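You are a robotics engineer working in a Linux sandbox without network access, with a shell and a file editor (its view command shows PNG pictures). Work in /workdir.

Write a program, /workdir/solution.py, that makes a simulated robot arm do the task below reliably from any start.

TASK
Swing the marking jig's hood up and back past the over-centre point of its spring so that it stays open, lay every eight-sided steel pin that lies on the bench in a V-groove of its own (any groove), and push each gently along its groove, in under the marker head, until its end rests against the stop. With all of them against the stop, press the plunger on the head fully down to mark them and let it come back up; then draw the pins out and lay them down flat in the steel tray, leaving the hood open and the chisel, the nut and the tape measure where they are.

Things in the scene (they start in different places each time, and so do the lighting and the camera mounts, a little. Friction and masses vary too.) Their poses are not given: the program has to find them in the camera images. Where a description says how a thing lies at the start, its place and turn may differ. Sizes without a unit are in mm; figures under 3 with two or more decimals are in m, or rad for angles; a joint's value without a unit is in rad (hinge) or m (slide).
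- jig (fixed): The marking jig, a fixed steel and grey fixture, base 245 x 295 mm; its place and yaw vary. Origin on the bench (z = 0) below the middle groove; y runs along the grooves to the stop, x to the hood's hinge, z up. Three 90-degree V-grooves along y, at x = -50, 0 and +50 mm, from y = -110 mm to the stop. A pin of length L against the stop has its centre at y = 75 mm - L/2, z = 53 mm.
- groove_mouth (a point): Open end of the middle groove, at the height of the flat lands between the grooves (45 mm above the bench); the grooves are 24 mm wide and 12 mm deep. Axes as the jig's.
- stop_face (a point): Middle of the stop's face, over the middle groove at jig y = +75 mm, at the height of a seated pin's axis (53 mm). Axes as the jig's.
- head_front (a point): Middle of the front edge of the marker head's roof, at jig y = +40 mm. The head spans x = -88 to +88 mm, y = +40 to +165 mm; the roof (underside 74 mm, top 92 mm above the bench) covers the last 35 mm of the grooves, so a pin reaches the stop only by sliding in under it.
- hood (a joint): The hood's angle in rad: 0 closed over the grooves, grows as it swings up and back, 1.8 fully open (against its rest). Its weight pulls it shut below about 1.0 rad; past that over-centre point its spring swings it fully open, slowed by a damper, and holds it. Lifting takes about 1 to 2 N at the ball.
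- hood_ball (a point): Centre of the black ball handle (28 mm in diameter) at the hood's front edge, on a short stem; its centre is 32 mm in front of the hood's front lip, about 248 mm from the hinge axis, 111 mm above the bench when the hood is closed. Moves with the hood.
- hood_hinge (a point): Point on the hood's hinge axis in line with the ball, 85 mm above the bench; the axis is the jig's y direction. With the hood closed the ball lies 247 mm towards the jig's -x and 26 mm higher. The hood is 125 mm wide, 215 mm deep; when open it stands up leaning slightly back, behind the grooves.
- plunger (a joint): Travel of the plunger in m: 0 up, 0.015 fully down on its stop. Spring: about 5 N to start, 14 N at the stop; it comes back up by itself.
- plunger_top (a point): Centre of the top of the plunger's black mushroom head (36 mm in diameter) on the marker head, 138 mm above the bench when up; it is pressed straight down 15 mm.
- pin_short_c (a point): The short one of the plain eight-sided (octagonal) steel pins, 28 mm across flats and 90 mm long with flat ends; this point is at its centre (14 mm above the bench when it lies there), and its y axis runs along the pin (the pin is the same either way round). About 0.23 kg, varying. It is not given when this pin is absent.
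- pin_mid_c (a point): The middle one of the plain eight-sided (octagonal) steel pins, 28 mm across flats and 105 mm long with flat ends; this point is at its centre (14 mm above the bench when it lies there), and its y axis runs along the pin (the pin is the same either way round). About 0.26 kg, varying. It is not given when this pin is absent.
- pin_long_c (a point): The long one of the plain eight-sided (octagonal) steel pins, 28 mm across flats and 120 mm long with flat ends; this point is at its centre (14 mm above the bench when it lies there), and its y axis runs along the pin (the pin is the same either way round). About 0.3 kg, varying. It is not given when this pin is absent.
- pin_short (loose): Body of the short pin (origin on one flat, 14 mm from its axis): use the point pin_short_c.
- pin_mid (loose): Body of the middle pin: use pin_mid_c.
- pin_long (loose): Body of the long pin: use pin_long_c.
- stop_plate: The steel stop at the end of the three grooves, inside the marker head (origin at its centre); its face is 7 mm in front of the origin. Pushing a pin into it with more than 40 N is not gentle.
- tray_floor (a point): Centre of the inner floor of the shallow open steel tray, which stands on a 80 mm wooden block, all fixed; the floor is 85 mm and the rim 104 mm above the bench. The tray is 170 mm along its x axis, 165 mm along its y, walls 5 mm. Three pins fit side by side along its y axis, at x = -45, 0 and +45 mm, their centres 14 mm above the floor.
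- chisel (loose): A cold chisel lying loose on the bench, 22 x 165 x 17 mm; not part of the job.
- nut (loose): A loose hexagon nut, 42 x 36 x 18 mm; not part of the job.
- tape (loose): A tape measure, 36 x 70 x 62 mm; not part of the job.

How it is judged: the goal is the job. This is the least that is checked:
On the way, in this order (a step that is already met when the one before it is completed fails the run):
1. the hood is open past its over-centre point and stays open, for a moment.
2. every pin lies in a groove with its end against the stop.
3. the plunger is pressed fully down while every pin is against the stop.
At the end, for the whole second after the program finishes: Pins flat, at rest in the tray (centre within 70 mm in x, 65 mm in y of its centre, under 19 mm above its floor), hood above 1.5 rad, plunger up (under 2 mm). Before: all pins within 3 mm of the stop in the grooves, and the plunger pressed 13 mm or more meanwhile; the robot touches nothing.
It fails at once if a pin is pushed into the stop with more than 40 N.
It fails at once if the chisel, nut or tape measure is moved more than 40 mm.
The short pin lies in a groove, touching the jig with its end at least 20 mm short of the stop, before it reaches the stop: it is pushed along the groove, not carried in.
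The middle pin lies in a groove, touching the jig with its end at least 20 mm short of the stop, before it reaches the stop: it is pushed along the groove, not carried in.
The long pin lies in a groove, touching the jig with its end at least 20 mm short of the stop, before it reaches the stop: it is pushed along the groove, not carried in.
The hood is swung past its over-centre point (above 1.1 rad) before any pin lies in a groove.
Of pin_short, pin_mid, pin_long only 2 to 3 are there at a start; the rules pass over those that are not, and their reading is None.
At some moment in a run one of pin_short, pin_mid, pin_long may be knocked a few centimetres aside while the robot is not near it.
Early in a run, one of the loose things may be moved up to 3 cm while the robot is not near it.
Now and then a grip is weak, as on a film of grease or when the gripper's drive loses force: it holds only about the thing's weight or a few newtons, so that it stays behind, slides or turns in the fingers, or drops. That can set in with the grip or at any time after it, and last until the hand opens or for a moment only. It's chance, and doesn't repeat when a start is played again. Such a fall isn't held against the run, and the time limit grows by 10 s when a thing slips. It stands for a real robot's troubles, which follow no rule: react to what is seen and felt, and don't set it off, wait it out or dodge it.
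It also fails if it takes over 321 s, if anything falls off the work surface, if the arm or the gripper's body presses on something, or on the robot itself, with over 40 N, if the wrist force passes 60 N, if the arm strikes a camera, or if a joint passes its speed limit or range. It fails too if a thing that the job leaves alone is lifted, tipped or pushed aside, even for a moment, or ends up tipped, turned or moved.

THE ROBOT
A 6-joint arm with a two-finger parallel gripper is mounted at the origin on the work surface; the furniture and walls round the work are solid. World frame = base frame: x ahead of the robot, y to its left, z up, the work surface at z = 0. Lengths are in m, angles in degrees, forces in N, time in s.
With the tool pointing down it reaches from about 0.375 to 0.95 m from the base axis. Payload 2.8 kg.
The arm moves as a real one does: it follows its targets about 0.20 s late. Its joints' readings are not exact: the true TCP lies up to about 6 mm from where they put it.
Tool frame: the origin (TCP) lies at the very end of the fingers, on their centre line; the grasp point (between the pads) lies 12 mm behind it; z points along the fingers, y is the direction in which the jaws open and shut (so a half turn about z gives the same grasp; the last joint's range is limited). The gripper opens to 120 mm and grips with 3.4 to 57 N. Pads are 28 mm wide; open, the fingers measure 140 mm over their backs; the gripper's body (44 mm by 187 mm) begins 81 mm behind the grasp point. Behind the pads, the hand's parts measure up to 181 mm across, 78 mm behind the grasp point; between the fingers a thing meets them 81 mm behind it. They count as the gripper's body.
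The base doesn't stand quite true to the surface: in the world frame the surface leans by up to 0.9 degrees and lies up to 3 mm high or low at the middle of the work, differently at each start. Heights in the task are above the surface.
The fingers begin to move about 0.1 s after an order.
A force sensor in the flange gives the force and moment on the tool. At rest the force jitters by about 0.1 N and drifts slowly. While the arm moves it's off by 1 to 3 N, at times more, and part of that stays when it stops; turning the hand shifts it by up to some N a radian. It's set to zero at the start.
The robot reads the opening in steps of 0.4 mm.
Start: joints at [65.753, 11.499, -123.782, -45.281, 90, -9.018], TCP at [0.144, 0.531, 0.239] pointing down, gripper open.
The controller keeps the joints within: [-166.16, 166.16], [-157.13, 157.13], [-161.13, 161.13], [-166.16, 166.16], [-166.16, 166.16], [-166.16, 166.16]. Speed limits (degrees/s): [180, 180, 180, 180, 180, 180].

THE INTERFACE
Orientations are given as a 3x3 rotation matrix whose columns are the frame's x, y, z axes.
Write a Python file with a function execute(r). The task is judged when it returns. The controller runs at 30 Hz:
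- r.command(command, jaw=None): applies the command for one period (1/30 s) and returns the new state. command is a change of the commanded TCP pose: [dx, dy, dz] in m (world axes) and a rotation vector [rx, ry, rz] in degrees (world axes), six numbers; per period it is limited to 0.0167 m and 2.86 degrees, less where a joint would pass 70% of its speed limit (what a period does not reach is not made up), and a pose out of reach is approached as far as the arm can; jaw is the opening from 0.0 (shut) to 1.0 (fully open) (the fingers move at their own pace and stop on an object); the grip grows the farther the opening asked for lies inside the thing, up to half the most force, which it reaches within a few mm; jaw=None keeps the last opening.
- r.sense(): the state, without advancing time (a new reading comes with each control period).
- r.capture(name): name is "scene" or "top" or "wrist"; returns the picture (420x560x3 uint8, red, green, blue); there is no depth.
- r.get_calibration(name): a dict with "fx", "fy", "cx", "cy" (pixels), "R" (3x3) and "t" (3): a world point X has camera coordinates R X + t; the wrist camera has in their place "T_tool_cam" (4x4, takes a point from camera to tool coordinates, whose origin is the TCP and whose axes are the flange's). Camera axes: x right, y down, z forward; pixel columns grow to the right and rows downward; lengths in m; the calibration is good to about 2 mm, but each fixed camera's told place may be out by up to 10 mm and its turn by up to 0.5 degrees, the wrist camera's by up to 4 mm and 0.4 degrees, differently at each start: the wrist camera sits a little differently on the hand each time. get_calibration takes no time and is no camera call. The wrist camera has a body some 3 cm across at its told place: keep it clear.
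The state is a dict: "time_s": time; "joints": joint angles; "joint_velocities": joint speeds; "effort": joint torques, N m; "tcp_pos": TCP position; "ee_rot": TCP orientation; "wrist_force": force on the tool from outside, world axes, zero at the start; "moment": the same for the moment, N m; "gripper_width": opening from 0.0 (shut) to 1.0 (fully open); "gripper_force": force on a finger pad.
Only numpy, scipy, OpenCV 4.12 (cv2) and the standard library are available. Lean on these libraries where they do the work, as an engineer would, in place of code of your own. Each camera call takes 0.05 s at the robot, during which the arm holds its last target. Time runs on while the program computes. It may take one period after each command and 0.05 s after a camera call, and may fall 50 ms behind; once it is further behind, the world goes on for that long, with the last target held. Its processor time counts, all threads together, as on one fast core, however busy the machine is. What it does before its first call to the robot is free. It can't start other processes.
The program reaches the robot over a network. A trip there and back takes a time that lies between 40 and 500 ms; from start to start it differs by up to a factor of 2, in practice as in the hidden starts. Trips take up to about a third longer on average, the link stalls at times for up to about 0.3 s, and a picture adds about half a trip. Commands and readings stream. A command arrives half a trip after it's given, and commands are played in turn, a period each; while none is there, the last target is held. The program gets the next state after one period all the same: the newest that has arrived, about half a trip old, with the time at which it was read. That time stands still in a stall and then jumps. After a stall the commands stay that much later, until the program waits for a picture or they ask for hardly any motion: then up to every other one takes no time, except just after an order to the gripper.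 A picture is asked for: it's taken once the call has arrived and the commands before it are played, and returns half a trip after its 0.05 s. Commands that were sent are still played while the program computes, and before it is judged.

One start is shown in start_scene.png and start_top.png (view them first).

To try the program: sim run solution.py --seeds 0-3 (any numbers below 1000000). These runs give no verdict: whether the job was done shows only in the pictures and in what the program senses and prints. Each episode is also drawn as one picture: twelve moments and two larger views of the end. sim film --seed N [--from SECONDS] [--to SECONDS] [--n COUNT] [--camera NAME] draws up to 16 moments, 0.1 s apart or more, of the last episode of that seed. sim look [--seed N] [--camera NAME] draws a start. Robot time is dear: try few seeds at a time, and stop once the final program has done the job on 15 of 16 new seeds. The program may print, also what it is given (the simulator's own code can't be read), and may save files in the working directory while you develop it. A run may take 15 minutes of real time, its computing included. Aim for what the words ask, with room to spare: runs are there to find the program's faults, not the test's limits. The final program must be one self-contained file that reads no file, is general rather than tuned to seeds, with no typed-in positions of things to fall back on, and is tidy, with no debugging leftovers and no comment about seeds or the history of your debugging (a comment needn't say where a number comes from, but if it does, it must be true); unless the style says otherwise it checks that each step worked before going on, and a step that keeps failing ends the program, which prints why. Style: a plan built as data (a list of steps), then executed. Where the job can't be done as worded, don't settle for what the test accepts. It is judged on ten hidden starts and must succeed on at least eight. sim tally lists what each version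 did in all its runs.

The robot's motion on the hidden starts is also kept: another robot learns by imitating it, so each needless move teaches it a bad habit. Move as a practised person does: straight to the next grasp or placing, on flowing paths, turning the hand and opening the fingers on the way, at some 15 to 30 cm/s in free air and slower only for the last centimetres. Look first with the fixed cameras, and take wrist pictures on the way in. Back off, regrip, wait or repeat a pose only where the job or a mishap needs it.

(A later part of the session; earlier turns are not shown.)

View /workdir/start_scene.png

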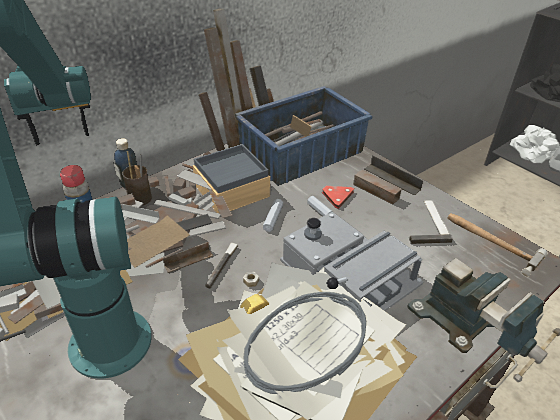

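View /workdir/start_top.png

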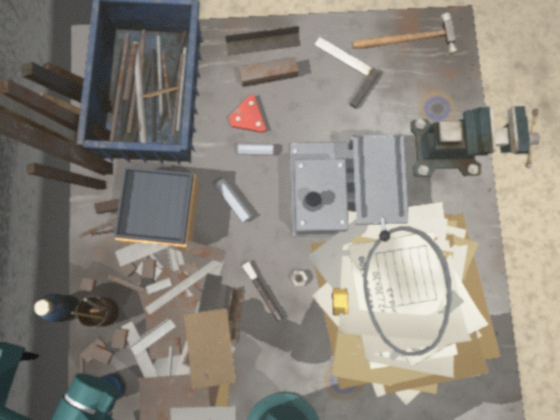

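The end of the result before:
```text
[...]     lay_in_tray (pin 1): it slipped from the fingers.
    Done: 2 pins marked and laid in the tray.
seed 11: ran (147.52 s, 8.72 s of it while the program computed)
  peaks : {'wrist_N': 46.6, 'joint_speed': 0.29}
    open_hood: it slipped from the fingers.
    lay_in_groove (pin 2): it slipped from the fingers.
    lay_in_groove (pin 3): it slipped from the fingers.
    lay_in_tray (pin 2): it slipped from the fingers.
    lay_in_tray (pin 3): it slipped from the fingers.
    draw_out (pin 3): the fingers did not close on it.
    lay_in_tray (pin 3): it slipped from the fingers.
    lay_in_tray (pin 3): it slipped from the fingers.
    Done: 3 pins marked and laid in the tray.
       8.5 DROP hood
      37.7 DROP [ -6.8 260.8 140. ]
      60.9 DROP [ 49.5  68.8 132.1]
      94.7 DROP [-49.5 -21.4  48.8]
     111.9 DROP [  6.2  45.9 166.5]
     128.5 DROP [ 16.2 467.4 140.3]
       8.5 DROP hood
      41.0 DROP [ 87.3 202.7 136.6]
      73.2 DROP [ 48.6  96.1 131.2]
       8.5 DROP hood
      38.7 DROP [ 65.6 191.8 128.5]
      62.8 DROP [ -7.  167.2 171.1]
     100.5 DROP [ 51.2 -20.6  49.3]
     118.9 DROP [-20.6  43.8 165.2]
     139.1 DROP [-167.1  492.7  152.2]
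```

```bash
cd /workdir/dev && grep -v "held\|route" ../data/r11.log | tail -n +58 | cut -c1-170; python3 trace.py 11
```

View /workdir/pics/z.png

```bash
cd /workdir/dev && grep -v "held\|route" ../data/r8.log | tail -n +66 | cut -c1-170; grep picture last.log
```

```text
      67.8   pins 2 0.75 [ 575.8 -133.9   99.3   -1.1   -6.6   71. ] 105 cpu 0.27
      67.8 search done 
      67.8   grasp (array([ -0.,   0.,  -5.,   0.,   0., 180.]), np.float64(0.038)) cpu 0.18
      70.3 take done (2,)
      71.8   grip [-0.9  0.1 -7.3 -0.9  6.2 -0. ]
      71.8   align OPEN_JIG [ 552.  -185.4   -1.8   -0.    -0.3   -8.5] 0.48 cpu 0.06
      75.1   feel [  0.6 -23.8  44. ] [-3.5  4.   4.7]
      75.5 lay_in_groove done (2,)
      79.3   feel [  0.3 -43.5  49.9] [-1.2 -5.4 -0.6]
      79.3 push_to_stop done (2,)
      82.6   feel [-19.4 124.7 134.7] [-3.1  3.5  5.5]
      85.3   feel [-19.2 124.7 119.8] [-13.9   5.5  20.5]
      85.4 mark done ()
      85.4   grasp (array([ 0.,  0., -5., -0.,  0., -0.]), np.float64(0.038)) cpu 0.01
      88.4 take done (0,)
      88.4 draw_out done (0,)
      92.3   grip [ 0.6 -0.  -4.1  0.5  0.  -0.2]
      92.3   align TRAY [457.5 324.7  -7.1  -0.3   0.1  -6.3] 0.74 cpu 0.09
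      95.0   feel ('tray', array([46.9,  1.3, 95.3])) [-1.   2.4  3.9]
      95.4 lay_in_tray done (0,)
      95.4   grasp (array([16.,  0., -5., -0.,  0., -0.]), np.float64(0.038)) cpu 0.01
      99.6 take done (1,)
      99.6 draw_out done (1,)
     100.5 DROP [ 51.2 -20.6  49.3]
    lay_in_tray (pin 2): it slipped from the fingers.
     102.8   pins 1 0.62 [ 598.1 -211.3   51.3    0.4   -0.   -98.4] 90; 0.08 [ 503.4 -177.1   50.7    0.3   -0.   -98.5] 90 cpu 0.09
     102.8   pins 1 0.60 [ 598.1 -211.4   49.7   -0.5    0.2   81.8] 90 cpu 0.44
     102.8   pins 1 0.61 [ 598.  -211.4   50.8   -0.5    0.6   81.8] 90 cpu 0.47
     102.8   pins 1 0.54 [ 598.1 -211.9   68.6   -1.8  -24.3   81.8] 90 cpu 0.44
     102.8 search done 
     102.8   grasp (array([ 0.,  0., -5.,  0.,  0., -0.]), np.float64(0.038)) cpu 0.00
     106.3 take done (1,)
     106.3 draw_out done (1,)
     109.8   grip [-0.5 -0.  -3.6 -0.5  0.4 -0. ]
     112.4   feel ('tray', array([-44.2,  -0.1,  95.2])) [0.3 1.7 3.5]
     112.7 lay_in_tray done (1,)
     112.7   grasp (array([ 8.,  0., -5., -0.,  0., -0.]), np.float64(0.038)) cpu 0.00
     117.0 take done (2,)
     117.0 draw_out done (2,)
     118.9 DROP [-20.6  43.8 165.2]
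    lay_in_tray (pin 3): it slipped from the fingers.
     120.9   pins 1 0.63 [427.2  -1.3  16.   -1.   -5.1  83.3] 105 cpu 2.36
     120.9   pins 1 0.39 [496.6 -65.7  99.1   0.   -0.2  81.7] 105; 0.33 [540.2 -33.7  94.5   0.8  -0.3 173.5] 105 cpu 0.41
     120.9   grasp (array([  0.,   0.,  -5.,   0.,   0., 180.]), np.float64(0.042)) cpu 0.00
     124.2   pins 2 0.74 [426.6  -1.9  14.6  -0.    0.2  85.4] 105 cpu 0.13
     124.2 search done 
     124.2   grasp (array([ -4.,   0.,  -5.,   0.,   0., 180.]), np.float64(0.042)) cpu 0.01
    draw_out (pin 3): the fingers did not close on it.
     131.2   pins 1 0.78 [431.3   1.7  15.8  -4.2   0.4  81.3] 105 cpu 0.82
     131.2   grasp (array([  0.,  -0.,  -5.,   0.,   0., 180.]), np.float64(0.042)) cpu 0.00
     133.0   pins 2 0.78 [430.6   1.7  14.6  -0.    0.1  80.6] 105 cpu 0.20
     133.0 search done 
     133.0   grasp (array([ -0.,   0.,  -5.,   0.,   0., 180.]), np.float64(0.042)) cpu 0.01
     135.6 take done (2,)
     135.6 draw_out done (2,)
     138.3   grip [-1.1 -0.1 -9.4  0.4  4.7 -0. ]
     139.1 DROP [-167.1  492.7  152.2]
    lay_in_tray (pin 3): it slipped from the fingers.
     139.8 draw_out done (2,)
    lay_in_tray (pin 3): it slipped from the fingers.
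     142.1   pins 1 0.92 [460.  326.   90.4  -1.6  -5.2  84.2] 105 cpu 0.43
     142.1   grasp (array([ -0., -42.,  -5.,   0.,   0., 180.]), np.float64(0.12)) cpu 0.14
     144.6   pins 2 0.81 [460.1 325.1  92.8  -1.3  -0.1  84.3] 105 cpu 0.27
     144.6 search done 
     144.6 draw_out done (2,)
     144.6 lay_in_tray done (2,)
     145.5   align pin [505.2 320.7  92.5  -0.    0.  -96.2] 0.92 cpu 0.07
     145.5   align pin [414.  330.7  92.5  -0.1   1.  -96.9] 0.82 cpu 0.02
     145.5   align pin [459.8 325.   92.6  -1.3  -0.1  84.1] 0.82 cpu 0.02
     145.5   hood 1.8
     145.5 inspect done ()
    Done: 3 pins marked and laid in the tray.
seed 8 drawn, picture: /workdir/pics/film_93_8.png
seed 10 drawn, picture: /workdir/pics/film_93_10.png
seed 11 drawn, picture: /workdir/pics/film_93_11.png
3 run
```

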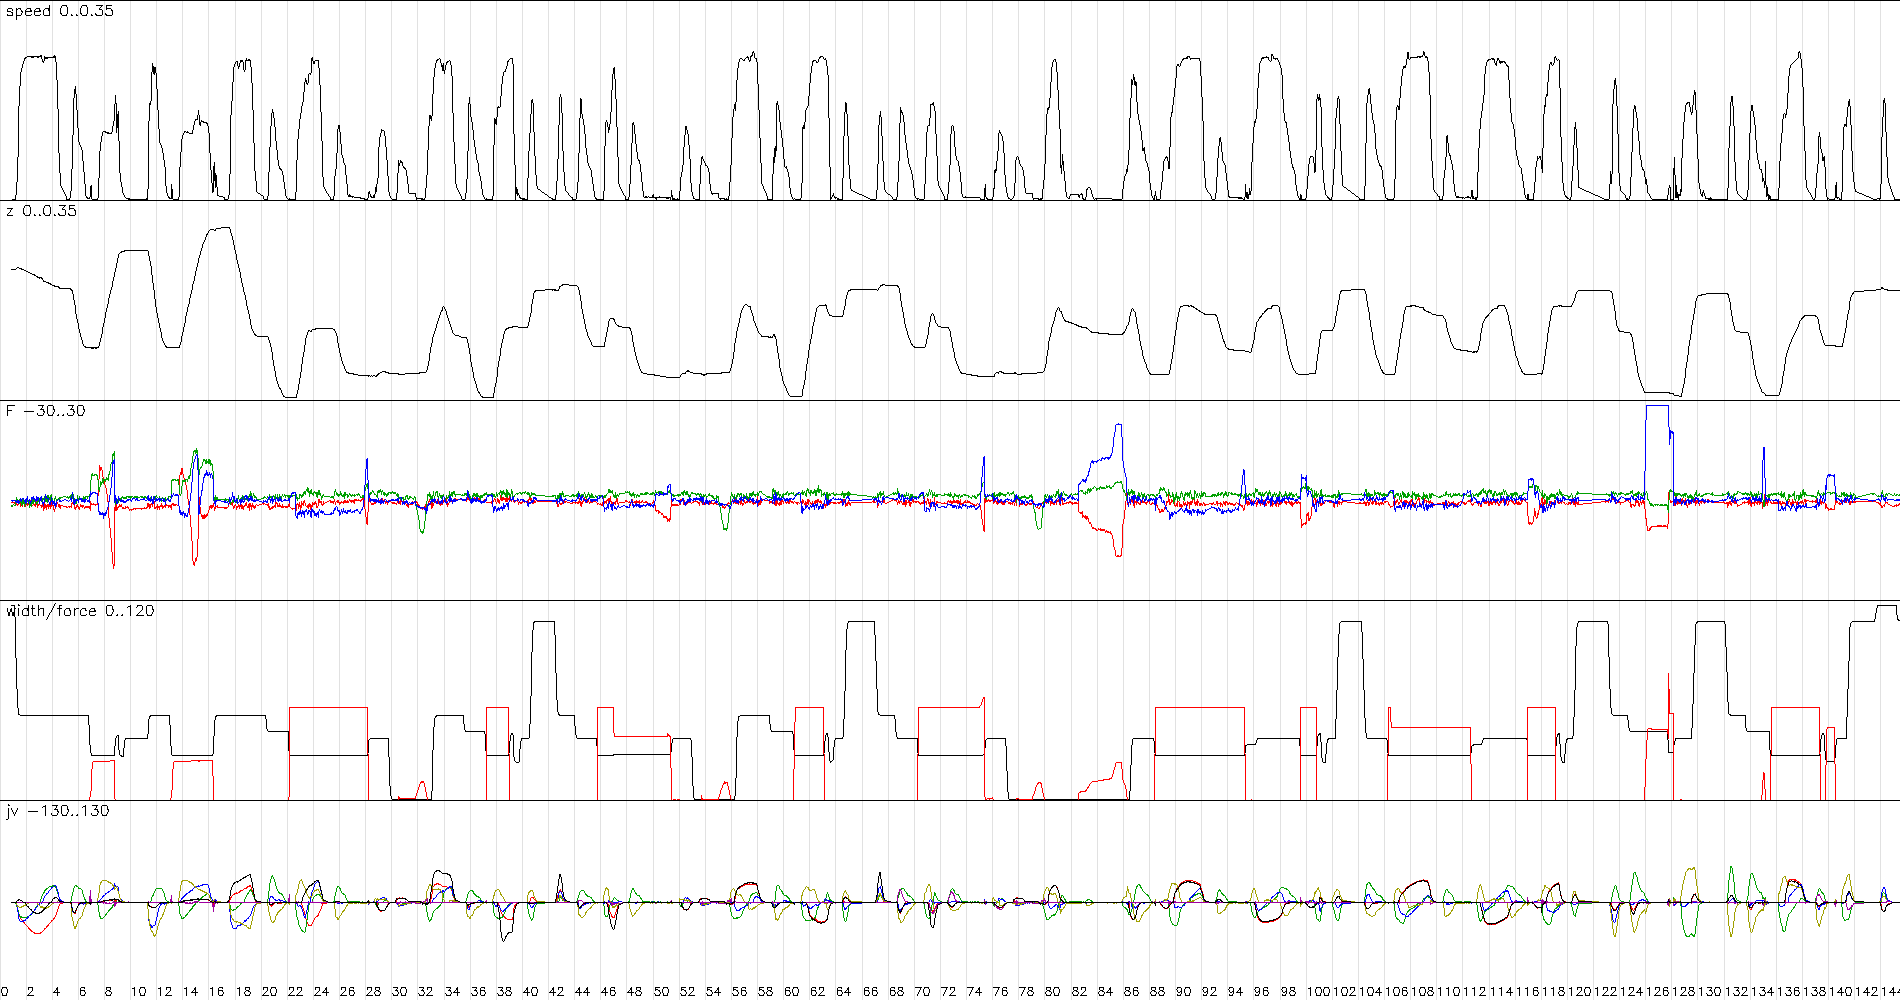

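```text
      80.5   feel [-19.5 124.5 121.3] [-10.1   9.7  19.3]
      80.6 mark done ()
      80.6   grasp (array([16.,  0., -5., -0.,  0.,  0.]), np.float64(0.038)) cpu 0.01
      83.5 take done (0,)
      83.5 draw_out done (0,)
      87.1   grip [-13.1  -0.1  -5.6  -0.2  -0.3  -0.1]
      87.1   align TRAY [535.9 300.   -3.8  -0.1   0.3  -2.4] 0.76 cpu 0.20
      89.5   feel ('tray', array([ 46.8, -12.5,  95.2])) [2.7 7.  2.7]
      89.8 lay_in_tray done (0,)
      89.8   grasp (array([ 0., -0., -5., -0.,  0.,  0.]), np.float64(0.038)) cpu 0.01
      93.7 take done (1,)
      93.7 draw_out done (1,)
      94.7 DROP [-49.5 -21.4  48.8]
    lay_in_tray (pin 2): it slipped from the fingers.
      96.8   pins 1 0.57 [ 514.8 -196.    50.8    0.1    0.2  -85.3] 120; -0.02 [ 616.9 -210.    50.9   -0.2    0.2  -85.3] 120 cpu 0.08
      96.8   pins 1 0.28 [ 564.3 -210.4   72.    -3.7    1.    94.6] 120; 0.08 [ 600.8 -175.8   71.3    1.   -22.3   95.4] 120 cpu 0.50
      96.8   pins 1 -0.02 [ 607.3 -187.    50.4    2.6   -0.4   96.2] 120; -0.28 [ 570.4 -255.5   50.2   -2.2   -8.7   95. ] 120 cpu 0.58
      96.8   pins 1 0.34 [ 563.3 -210.3   77.5   -6.     6.3   95. ] 120; 0.06 [ 602.9 -188.6   78.4    0.2  -20.4   94.5] 120 cpu 0.43
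      96.8 search done 
      96.8   grasp (array([ 0., -0., -5.,  0.,  0., -0.]), np.float64(0.038)) cpu 0.00
     100.3 take done (1,)
     100.3 draw_out done (1,)
     103.6   grip [ 0.2  0.1 -6.3 -1.7 -0.2 -0.1]
     105.7   feel ('tray', array([-43.7,   0.2,  94.4])) [2.5 5.6 3.1]
     106.0 lay_in_tray done (1,)
     106.0   grasp (array([ 8., -0., -5., -0.,  0., -0.]), np.float64(0.038)) cpu 0.00
     110.0 take done (2,)
     110.0 draw_out done (2,)
     111.9 DROP [  6.2  45.9 166.5]
    lay_in_tray (pin 3): it slipped from the fingers.
     113.8   pins 1 0.77 [724.   38.4  10.3  -0.5  -1.1  87.3] 105 cpu 0.92
     113.8   grasp (array([  4.,   0.,  -5.,   0.,   0., 180.]), np.float64(0.042)) cpu 0.01
     116.1   pins 2 0.78 [725.8  38.6   6.6   0.3  -0.8  86.9] 105 cpu 0.26
     116.1 search done 
     116.1   grasp (array([  0.,  42.,  -5.,   0.,   0., 180.]), np.float64(0.12)) cpu 0.04
    draw_out (pin 3): the fingers did not close on it.
     121.1   pins 1 0.74 [696.5  38.4  17.5   1.2   0.6  88.7] 105 cpu 1.49
     121.1   grasp (array([  4.,  -0.,  -5.,   0.,   0., 180.]), np.float64(0.042)) cpu 0.01
     122.8   pins 2 0.81 [696.3  39.1  17.2   0.9   9.2  89.4] 105 cpu 0.35
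     122.8 search done 
     122.8   grasp (array([  4.,   0.,  -5.,   0.,   0., 180.]), np.float64(0.042)) cpu 0.01
     125.1 take done (2,)
     125.1 draw_out done (2,)
     127.7   grip [ 4.  -0.  -7.5  0.3  0.9 -0. ]
     128.5 DROP [ 16.2 467.4 140.3]
    lay_in_tray (pin 3): it slipped from the fingers.
     129.2 draw_out done (2,)
     130.3   grip [11.5 -0.3 -1.1 -1.1 -0.5 -0.4]
     132.6   feel ('tray', array([ 1.1, 11.5, 98.9])) [3.3 5.9 1.9]
     132.9 lay_in_tray done (2,)
     134.3   align pin [583.9 299.5  96.   -0.2   0.5 -92.6] 0.86 cpu 0.15
     134.3   align pin [493.9 302.8  96.4  -0.3   1.3 -92.7] 0.81 cpu 0.01
     134.3   align pin [538.1 300.7  95.8  -0.3   1.4 -91.6] 0.91 cpu 0.01
     134.3   hood 1.8
     134.3 inspect done ()
    Done: 3 pins marked and laid in the tray.
seed 8 drawn, picture: /workdir/pics/film_93_8.png
seed 10 drawn, picture: /workdir/pics/film_93_10.png
seed 11 drawn, picture: /workdir/pics/film_93_11.png
```

```bash
cd /workdir/dev && python3 show.py 11 120 134; cp ../pics/z.png ../pics/a.png; python3 show.py 8 113 124; python3 -c "
import cv2,numpy as np
a,b=cv2.imread('../pics/a.png'),cv2.imread('../pics/z.png')
f=lambda a:np.hstack([a[:420],a[420:840,:560]])
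cv2.imwrite('../pics/z.png',np.vstack([f(a),f(b)]))"; python3 bump.py 11 125.7 126.5 2; python3 bump.py 8 118.2 119.6 2
```

View /workdir/pics/z.png

```text
125.73 [423.5  -4.5  24.5] [ -0.3   0.  -94.6] F [0.1 2.  1.2] M [-0.2  0.1  0.1] w 42 g 0 
125.80 [424.6  -4.7  21.1] [ -0.2   0.  -94.6] F [0.2 2.3 1.3] M [-0.2 -0.1  0.2] w 42 g 0 
125.87 [425.3  -5.1  17.6] [ -0.1  -0.  -94.6] F [0.6 2.2 1. ] M [-0.4  0.1  0.1] w 42 g 0 
125.93 [425.7  -5.3  14.3] [ -0.1  -0.1 -94.6] F [-0.   2.7  1. ] M [-0.2  0.   0. ] w 42 g 0 
126.00 [427.4  -5.9  13.5] [  0.3  -0.2 -94.6] F [-4.9  2.6 21. ] M [ 2.7 14.9  0.6] w 42 g 10 
126.08 [429.8  -6.3  13.5] [  0.9  -0.2 -94.6] F [-6.3  3.4 36.1] M [ 5.3 21.4  0.9] w 42 g 17 
126.13 [430.6  -6.8  13.5] [  1.1  -0.3 -94.6] F [-8.7  1.8 43.3] M [ 3.7 27.   1.3] w 42 g 21 
126.20 [431.3  -7.3  13.5] [  1.2  -0.4 -94.6] F [-8.5  0.8 45.7] M [ 2.4 27.9  1.5] w 42 g 22 
126.27 [431.7  -7.7  13.5] [  1.3  -0.5 -94.6] F [-8.7  0.2 46.4] M [ 1.  27.3  1.5] w 42 g 22 
126.34 [432.   -8.   13.5] [  1.4  -0.6 -94.6] F [-8.2 -0.2 46.5] M [-0.3 26.4  1.6] w 42 g 22 
126.41 [432.2  -8.2  13.5] [  1.4  -0.6 -94.6] F [-7.5 -0.8 46.6] M [-0.9 25.8  1.5] w 42 g 22 
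126.47 [432.3  -8.2  13.5] [  1.4  -0.6 -94.6] F [-7.3 -0.7 46.7] M [-1.2 25.5  1.6] w 42 g 22 
118.20 [683.6  40.6   2. ] [ -0.4   0.8 -93.1] F [2.7 6.1 0.6] M [-0.3  1.   0. ] w 120 g 0 
118.27 [684.   40.5   1.8] [ -0.3   0.8 -93.1] F [2.5 6.2 1.6] M [-0.4  1.   0.1] w 120 g 0 
118.33 [684.2  40.5   1.7] [ -0.3   0.7 -93.1] F [2.4 6.1 1.7] M [-0.5  1.  -0. ] w 120 g 0 
118.40 [684.3  40.6   1.6] [ -0.3   0.8 -93.1] F [3.3 6.5 0.3] M [-0.   0.1  0.2] w 112 g 0 
118.47 [685.1  41.    2.1] [ -0.2   0.9 -93.1] F [5.8 7.7 0.9] M [ 2.4 -3.7  0.5] w 96 g 1 
118.53 [689.1  43.6   4.8] [  0.4   1.4 -92.8] F [18.5 13.2 -0.9] M [ 12.4 -30.7   3.8] w 77 g 7 
118.60 [695.9  45.1  10.9] [  1.5   1.7 -92.7] F [23.9 15.2  7.9] M [ 18.2 -45.3   5.1] w 59 g 11 
118.67 [700.9  46.8  14.9] [  2.3   2.1 -92.5] F [32.2 18.3  9.6] M [ 23.3 -67.9   7.8] w 41 g 26 
118.73 [703.4  45.2  17. ] [  2.6   2.  -92.6] F [29.3 17.  17.9] M [ 21.4 -59.7   5.8] w 36 g 27 
118.80 [703.4  45.3  17. ] [  2.6   1.8 -92.6] F [29.  14.8 17.1] M [ 13.5 -58.8   5.3] w 35 g 26 
118.87 [703.5  45.3  17. ] [  2.6   2.  -92.6] F [27.6 16.6 18.4] M [ 21.3 -56.7   5.8] w 35 g 27 
118.93 [703.4  45.3  17. ] [  2.6   1.8 -92.6] F [28.5 15.1 18.4] M [ 15.2 -57.7   5.4] w 35 g 26 
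119.00 [703.4  45.3  17. ] [  2.6   1.9 -92.6] F [28.3 16.1 18.8] M [ 19.8 -57.    5.6] w 35 g 27 
119.07 [703.4  45.3  17. ] [  2.6   1.8 -92.6] F [29.1 14.9 18.5] M [ 16.7 -57.4   5.3] w 35 g 26 
119.13 [703.4  45.3  17. ] [  2.6   1.9 -92.6] F [28.9 15.1 18.5] M [ 18.5 -57.1   5.4] w 35 g 26 
119.20 [703.4  45.3  17. ] [  2.6   1.9 -92.6] F [28.7 15.  18.6] M [ 17.7 -57.4   5.3] w 35 g 26 
119.27 [703.4  45.3  17. ] [  2.6   1.9 -92.6] F [28.5 15.  18.9] M [ 18.  -57.3   5.4] w 35 g 26 
119.33 [702.8  45.7  16.3] [  2.5   1.9 -92.6] F [27.6 16.3 16.8] M [ 20.3 -55.4   5.2] w 37 g 17 
119.40 [702.4  46.   16. ] [  2.5   2.  -92.6] F [26.6 16.3 15.6] M [ 20.5 -53.6   5.2] w 38 g 16 
119.47 [702.4  46.   16. ] [  2.5   2.  -92.6] F [26.7 17.  15.1] M [ 21.6 -54.4   5.2] w 38 g 16 
119.53 [701.8  46.   17. ] [  2.4   2.  -92.6] F [24.  17.  12.8] M [ 21.7 -47.3   4.9] w 38 g 14 
119.60 [700.3  45.7  19.9] [  2.    1.9 -92.7] F [18.1 17.3 11. ] M [ 19.7 -32.8   3.7] w 38 g 10
```

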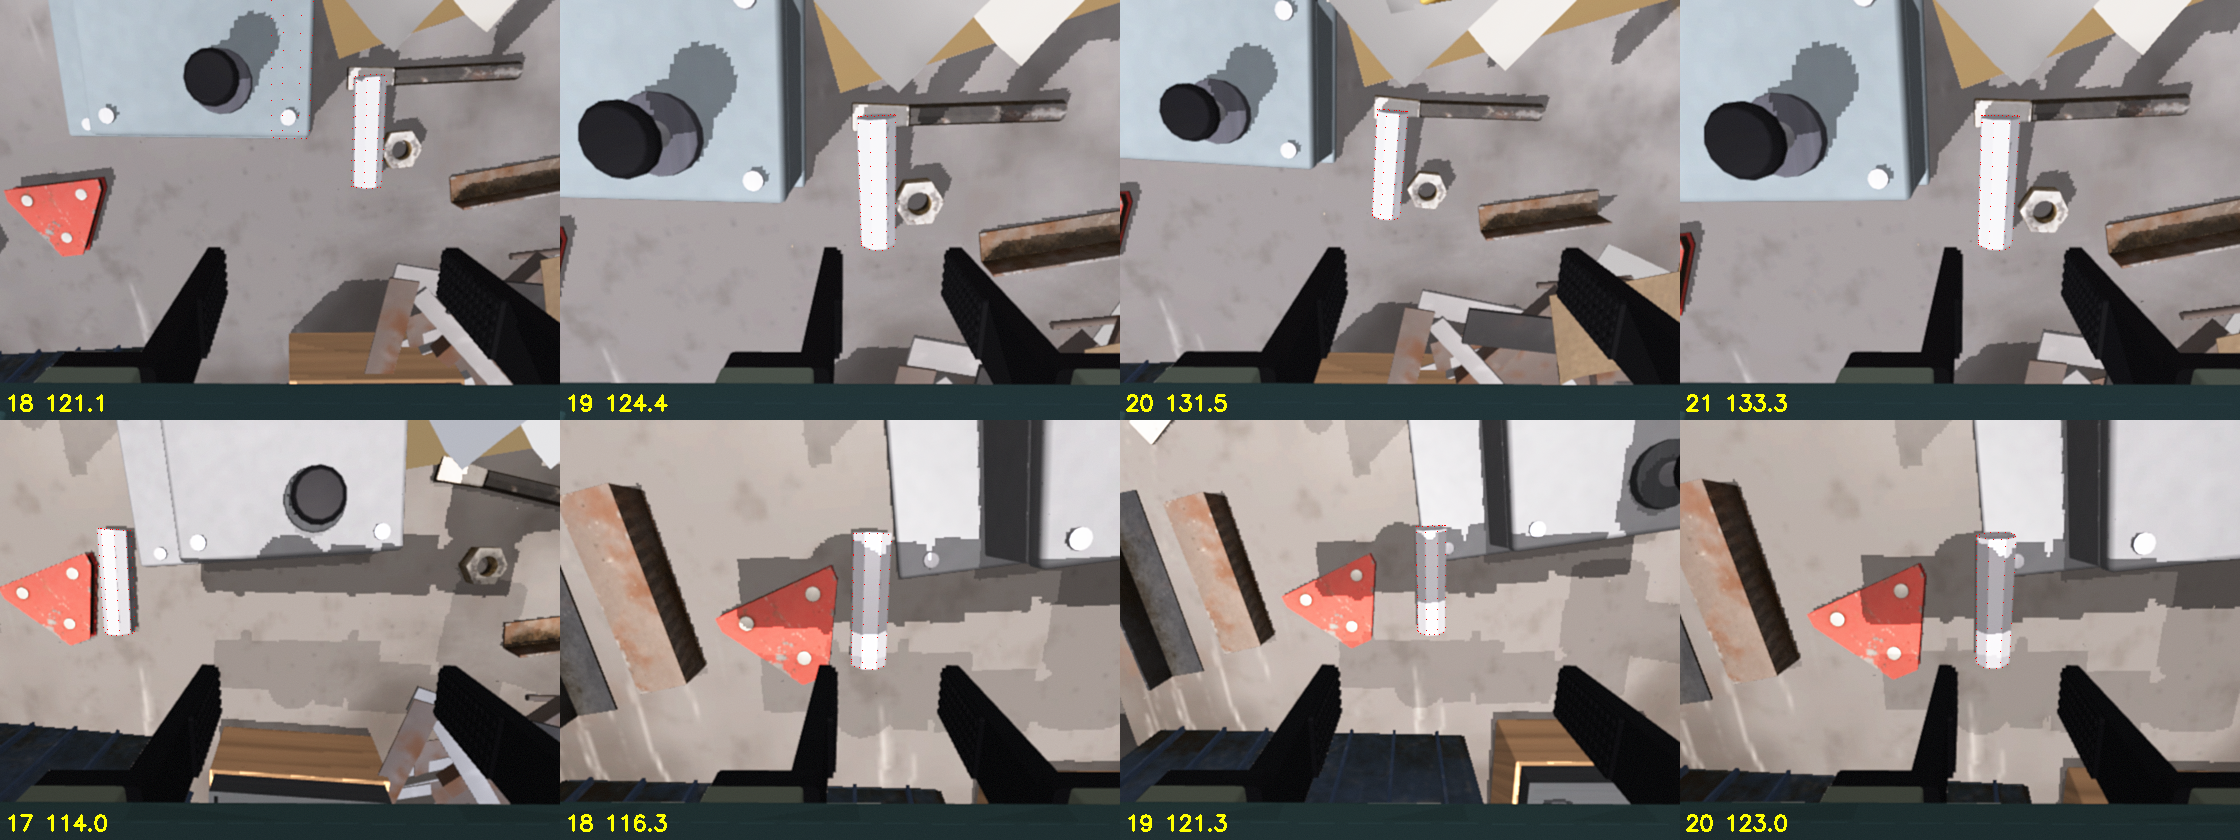

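```bash
cd /workdir/dev && cat > e6.py <<'E'
from ed import *
t.block('    def settle(','    def set_opening','''    def settle(self, tolerance=3 * MM):
        """Waits for the arm to catch up. If it fell short of its target, goes on from where it is."""
        def arrived():
            self.guard(BUMP)
            return (distance(self.hand, self.target) < tolerance
                    and np.abs(self.state["joint_velocities"]).max() < tolerance / MM)

        if not self.wait(1.5, arrived) and distance(self.hand, self.target) > tolerance:
            self.target = self.hand

''')
t('force_limit=15, blend','force_limit=BUMP, blend')
t('FREE_SPEED, TURN_SPEED = 0.26, 65\n','FREE_SPEED, TURN_SPEED = 0.26, 65\nBUMP = 15  # N\n')
t.block('        allowance = np.linalg.norm(self.force - self.zero)','    def check_hold','''        allowance = self.load  # for a contact that is being left
        for i, T in enumerate(poses[1:]):
            self.send(T, orders.get(i))
            if holding:
                self.check_hold()
            if i > RATE / 2:
                allowance = min(allowance, self.load)
            self.guard(force_limit + allowance)

''')
t.block('    def give_way(','    def feel','''    def guard(self, limit):
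        """At a bump, takes the target back at once to a little short of where the hand is."""
        if self.load > limit:
            back = shifted(self.hand, 2 * MM * (self.force - self.zero) / self.load)
            n = int(max(distance(self.target, back) / 0.012, angle(self.target, back) / 2)) + 1
            for T in between(self.target, back, np.arange(1, n + 1) / n):
                self.send(T)
            raise Mishap("the hand met something on its way")

''')
t('''    @property
    def holding(self)''','''    @property
    def load(self):
        return np.linalg.norm(self.force - self.zero)

    @property
    def holding(self)''')
t('''        self.settle()
        image =''','''        self.settle(5 * MM)
        image =''')
t('''    misses: list = field(default_factory=list)  # poses at which the fingers did not get hold of it''',
'''    misses: list = field(default_factory=list)  # the grasps that have failed to get hold of it''')
t('''sum(distance(s.pose, T) < 0.02 for T in self.misses)''','''sum(distance(s.pose, T) < 0.02 for T in self.misses)''')
t('''        pin.known, pin.view = "lost", None
''','''        pin.known, pin.view = "lost", None
        pin.misses.append(grasp)
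''')
t('''        pin.misses.append(pin.pose)
''','')
t('''            room = self.room(poses, hand_points(opening), self.others(pin))
            cost = cost + np.where((room < 0) | too_high, np.inf, 8 * np.maximum(wanted - room, 0) / MM)
''','''            room = self.room(poses, hand_points(opening), self.others(pin))
            slid = self.room(facing @ nudges(y=aside), flanks, self.others(pin))
            cost = cost + np.where((room < 0) | too_high | (aside != 0) & (slid < 0.003), np.inf,
                                   8 * np.maximum(wanted - room, 0) / MM)
            for miss in pin.misses:
                cost += 30 * (abs(local(miss, poses[:, :3, 3])[:, 0]) < 0.022) * (distance(miss, facing) < 0.06)
''')
t('''        best = np.inf, None
''','''        flanks = (axis_points(pin.length)[:, None] + mm((0, -14, -6), (0, 14, -6))).reshape(-1, 3)
        best = np.inf, None
''')
t('''        odd = (abs(view.blueness.take(pixel)) > 0.035) * view.clear.take(pixel)
''','''        odd = view.not_bench.take(pixel) * view.clear.take(pixel)
''')
t('''the share of the ground that a finger lands on or sweeps which is not the colour of the bench."""''','''how much of the ground that a finger lands on or sweeps is not bare bench."""''')
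v('''    @cached_property
    def edge_distance''','''    @cached_property
    def not_bench(self):
        """The pixels that have another colour than the bench, or are lighter than it is in full light."""
        tinted = abs(self.blueness) > 0.035
        return tinted | (self.brightness > np.percentile(self.brightness[::3, ::3][~tinted[::3, ::3]], 80) + 0.18)

    @cached_property
    def edge_distance''')
E
python3 e6.py; cat > t10.py <<'E'
exec(open('p1_vision.py').read()+open('p2_task.py').read())
import pickle
from util import save,grid
ims=[]
for seed in (11,8,9,10,31,13,7):
    L=pickle.load(open('../data/r%s.pkl'%seed,'rb')); P=L['pics']
    for i,*_ in L['scene'][-3:] if seed==11 else L['scene'][:2]+L['scene'][-1:]*(seed==8):
        v=View(P[i][1],P[i][2],np.eye(4)); im=P[i][1].copy(); im[v.not_bench,1]//=2; ims.append(im)
save('z',grid(ims[:16],4))
E
python3 t10.py
```

View /workdir/pics/z.png

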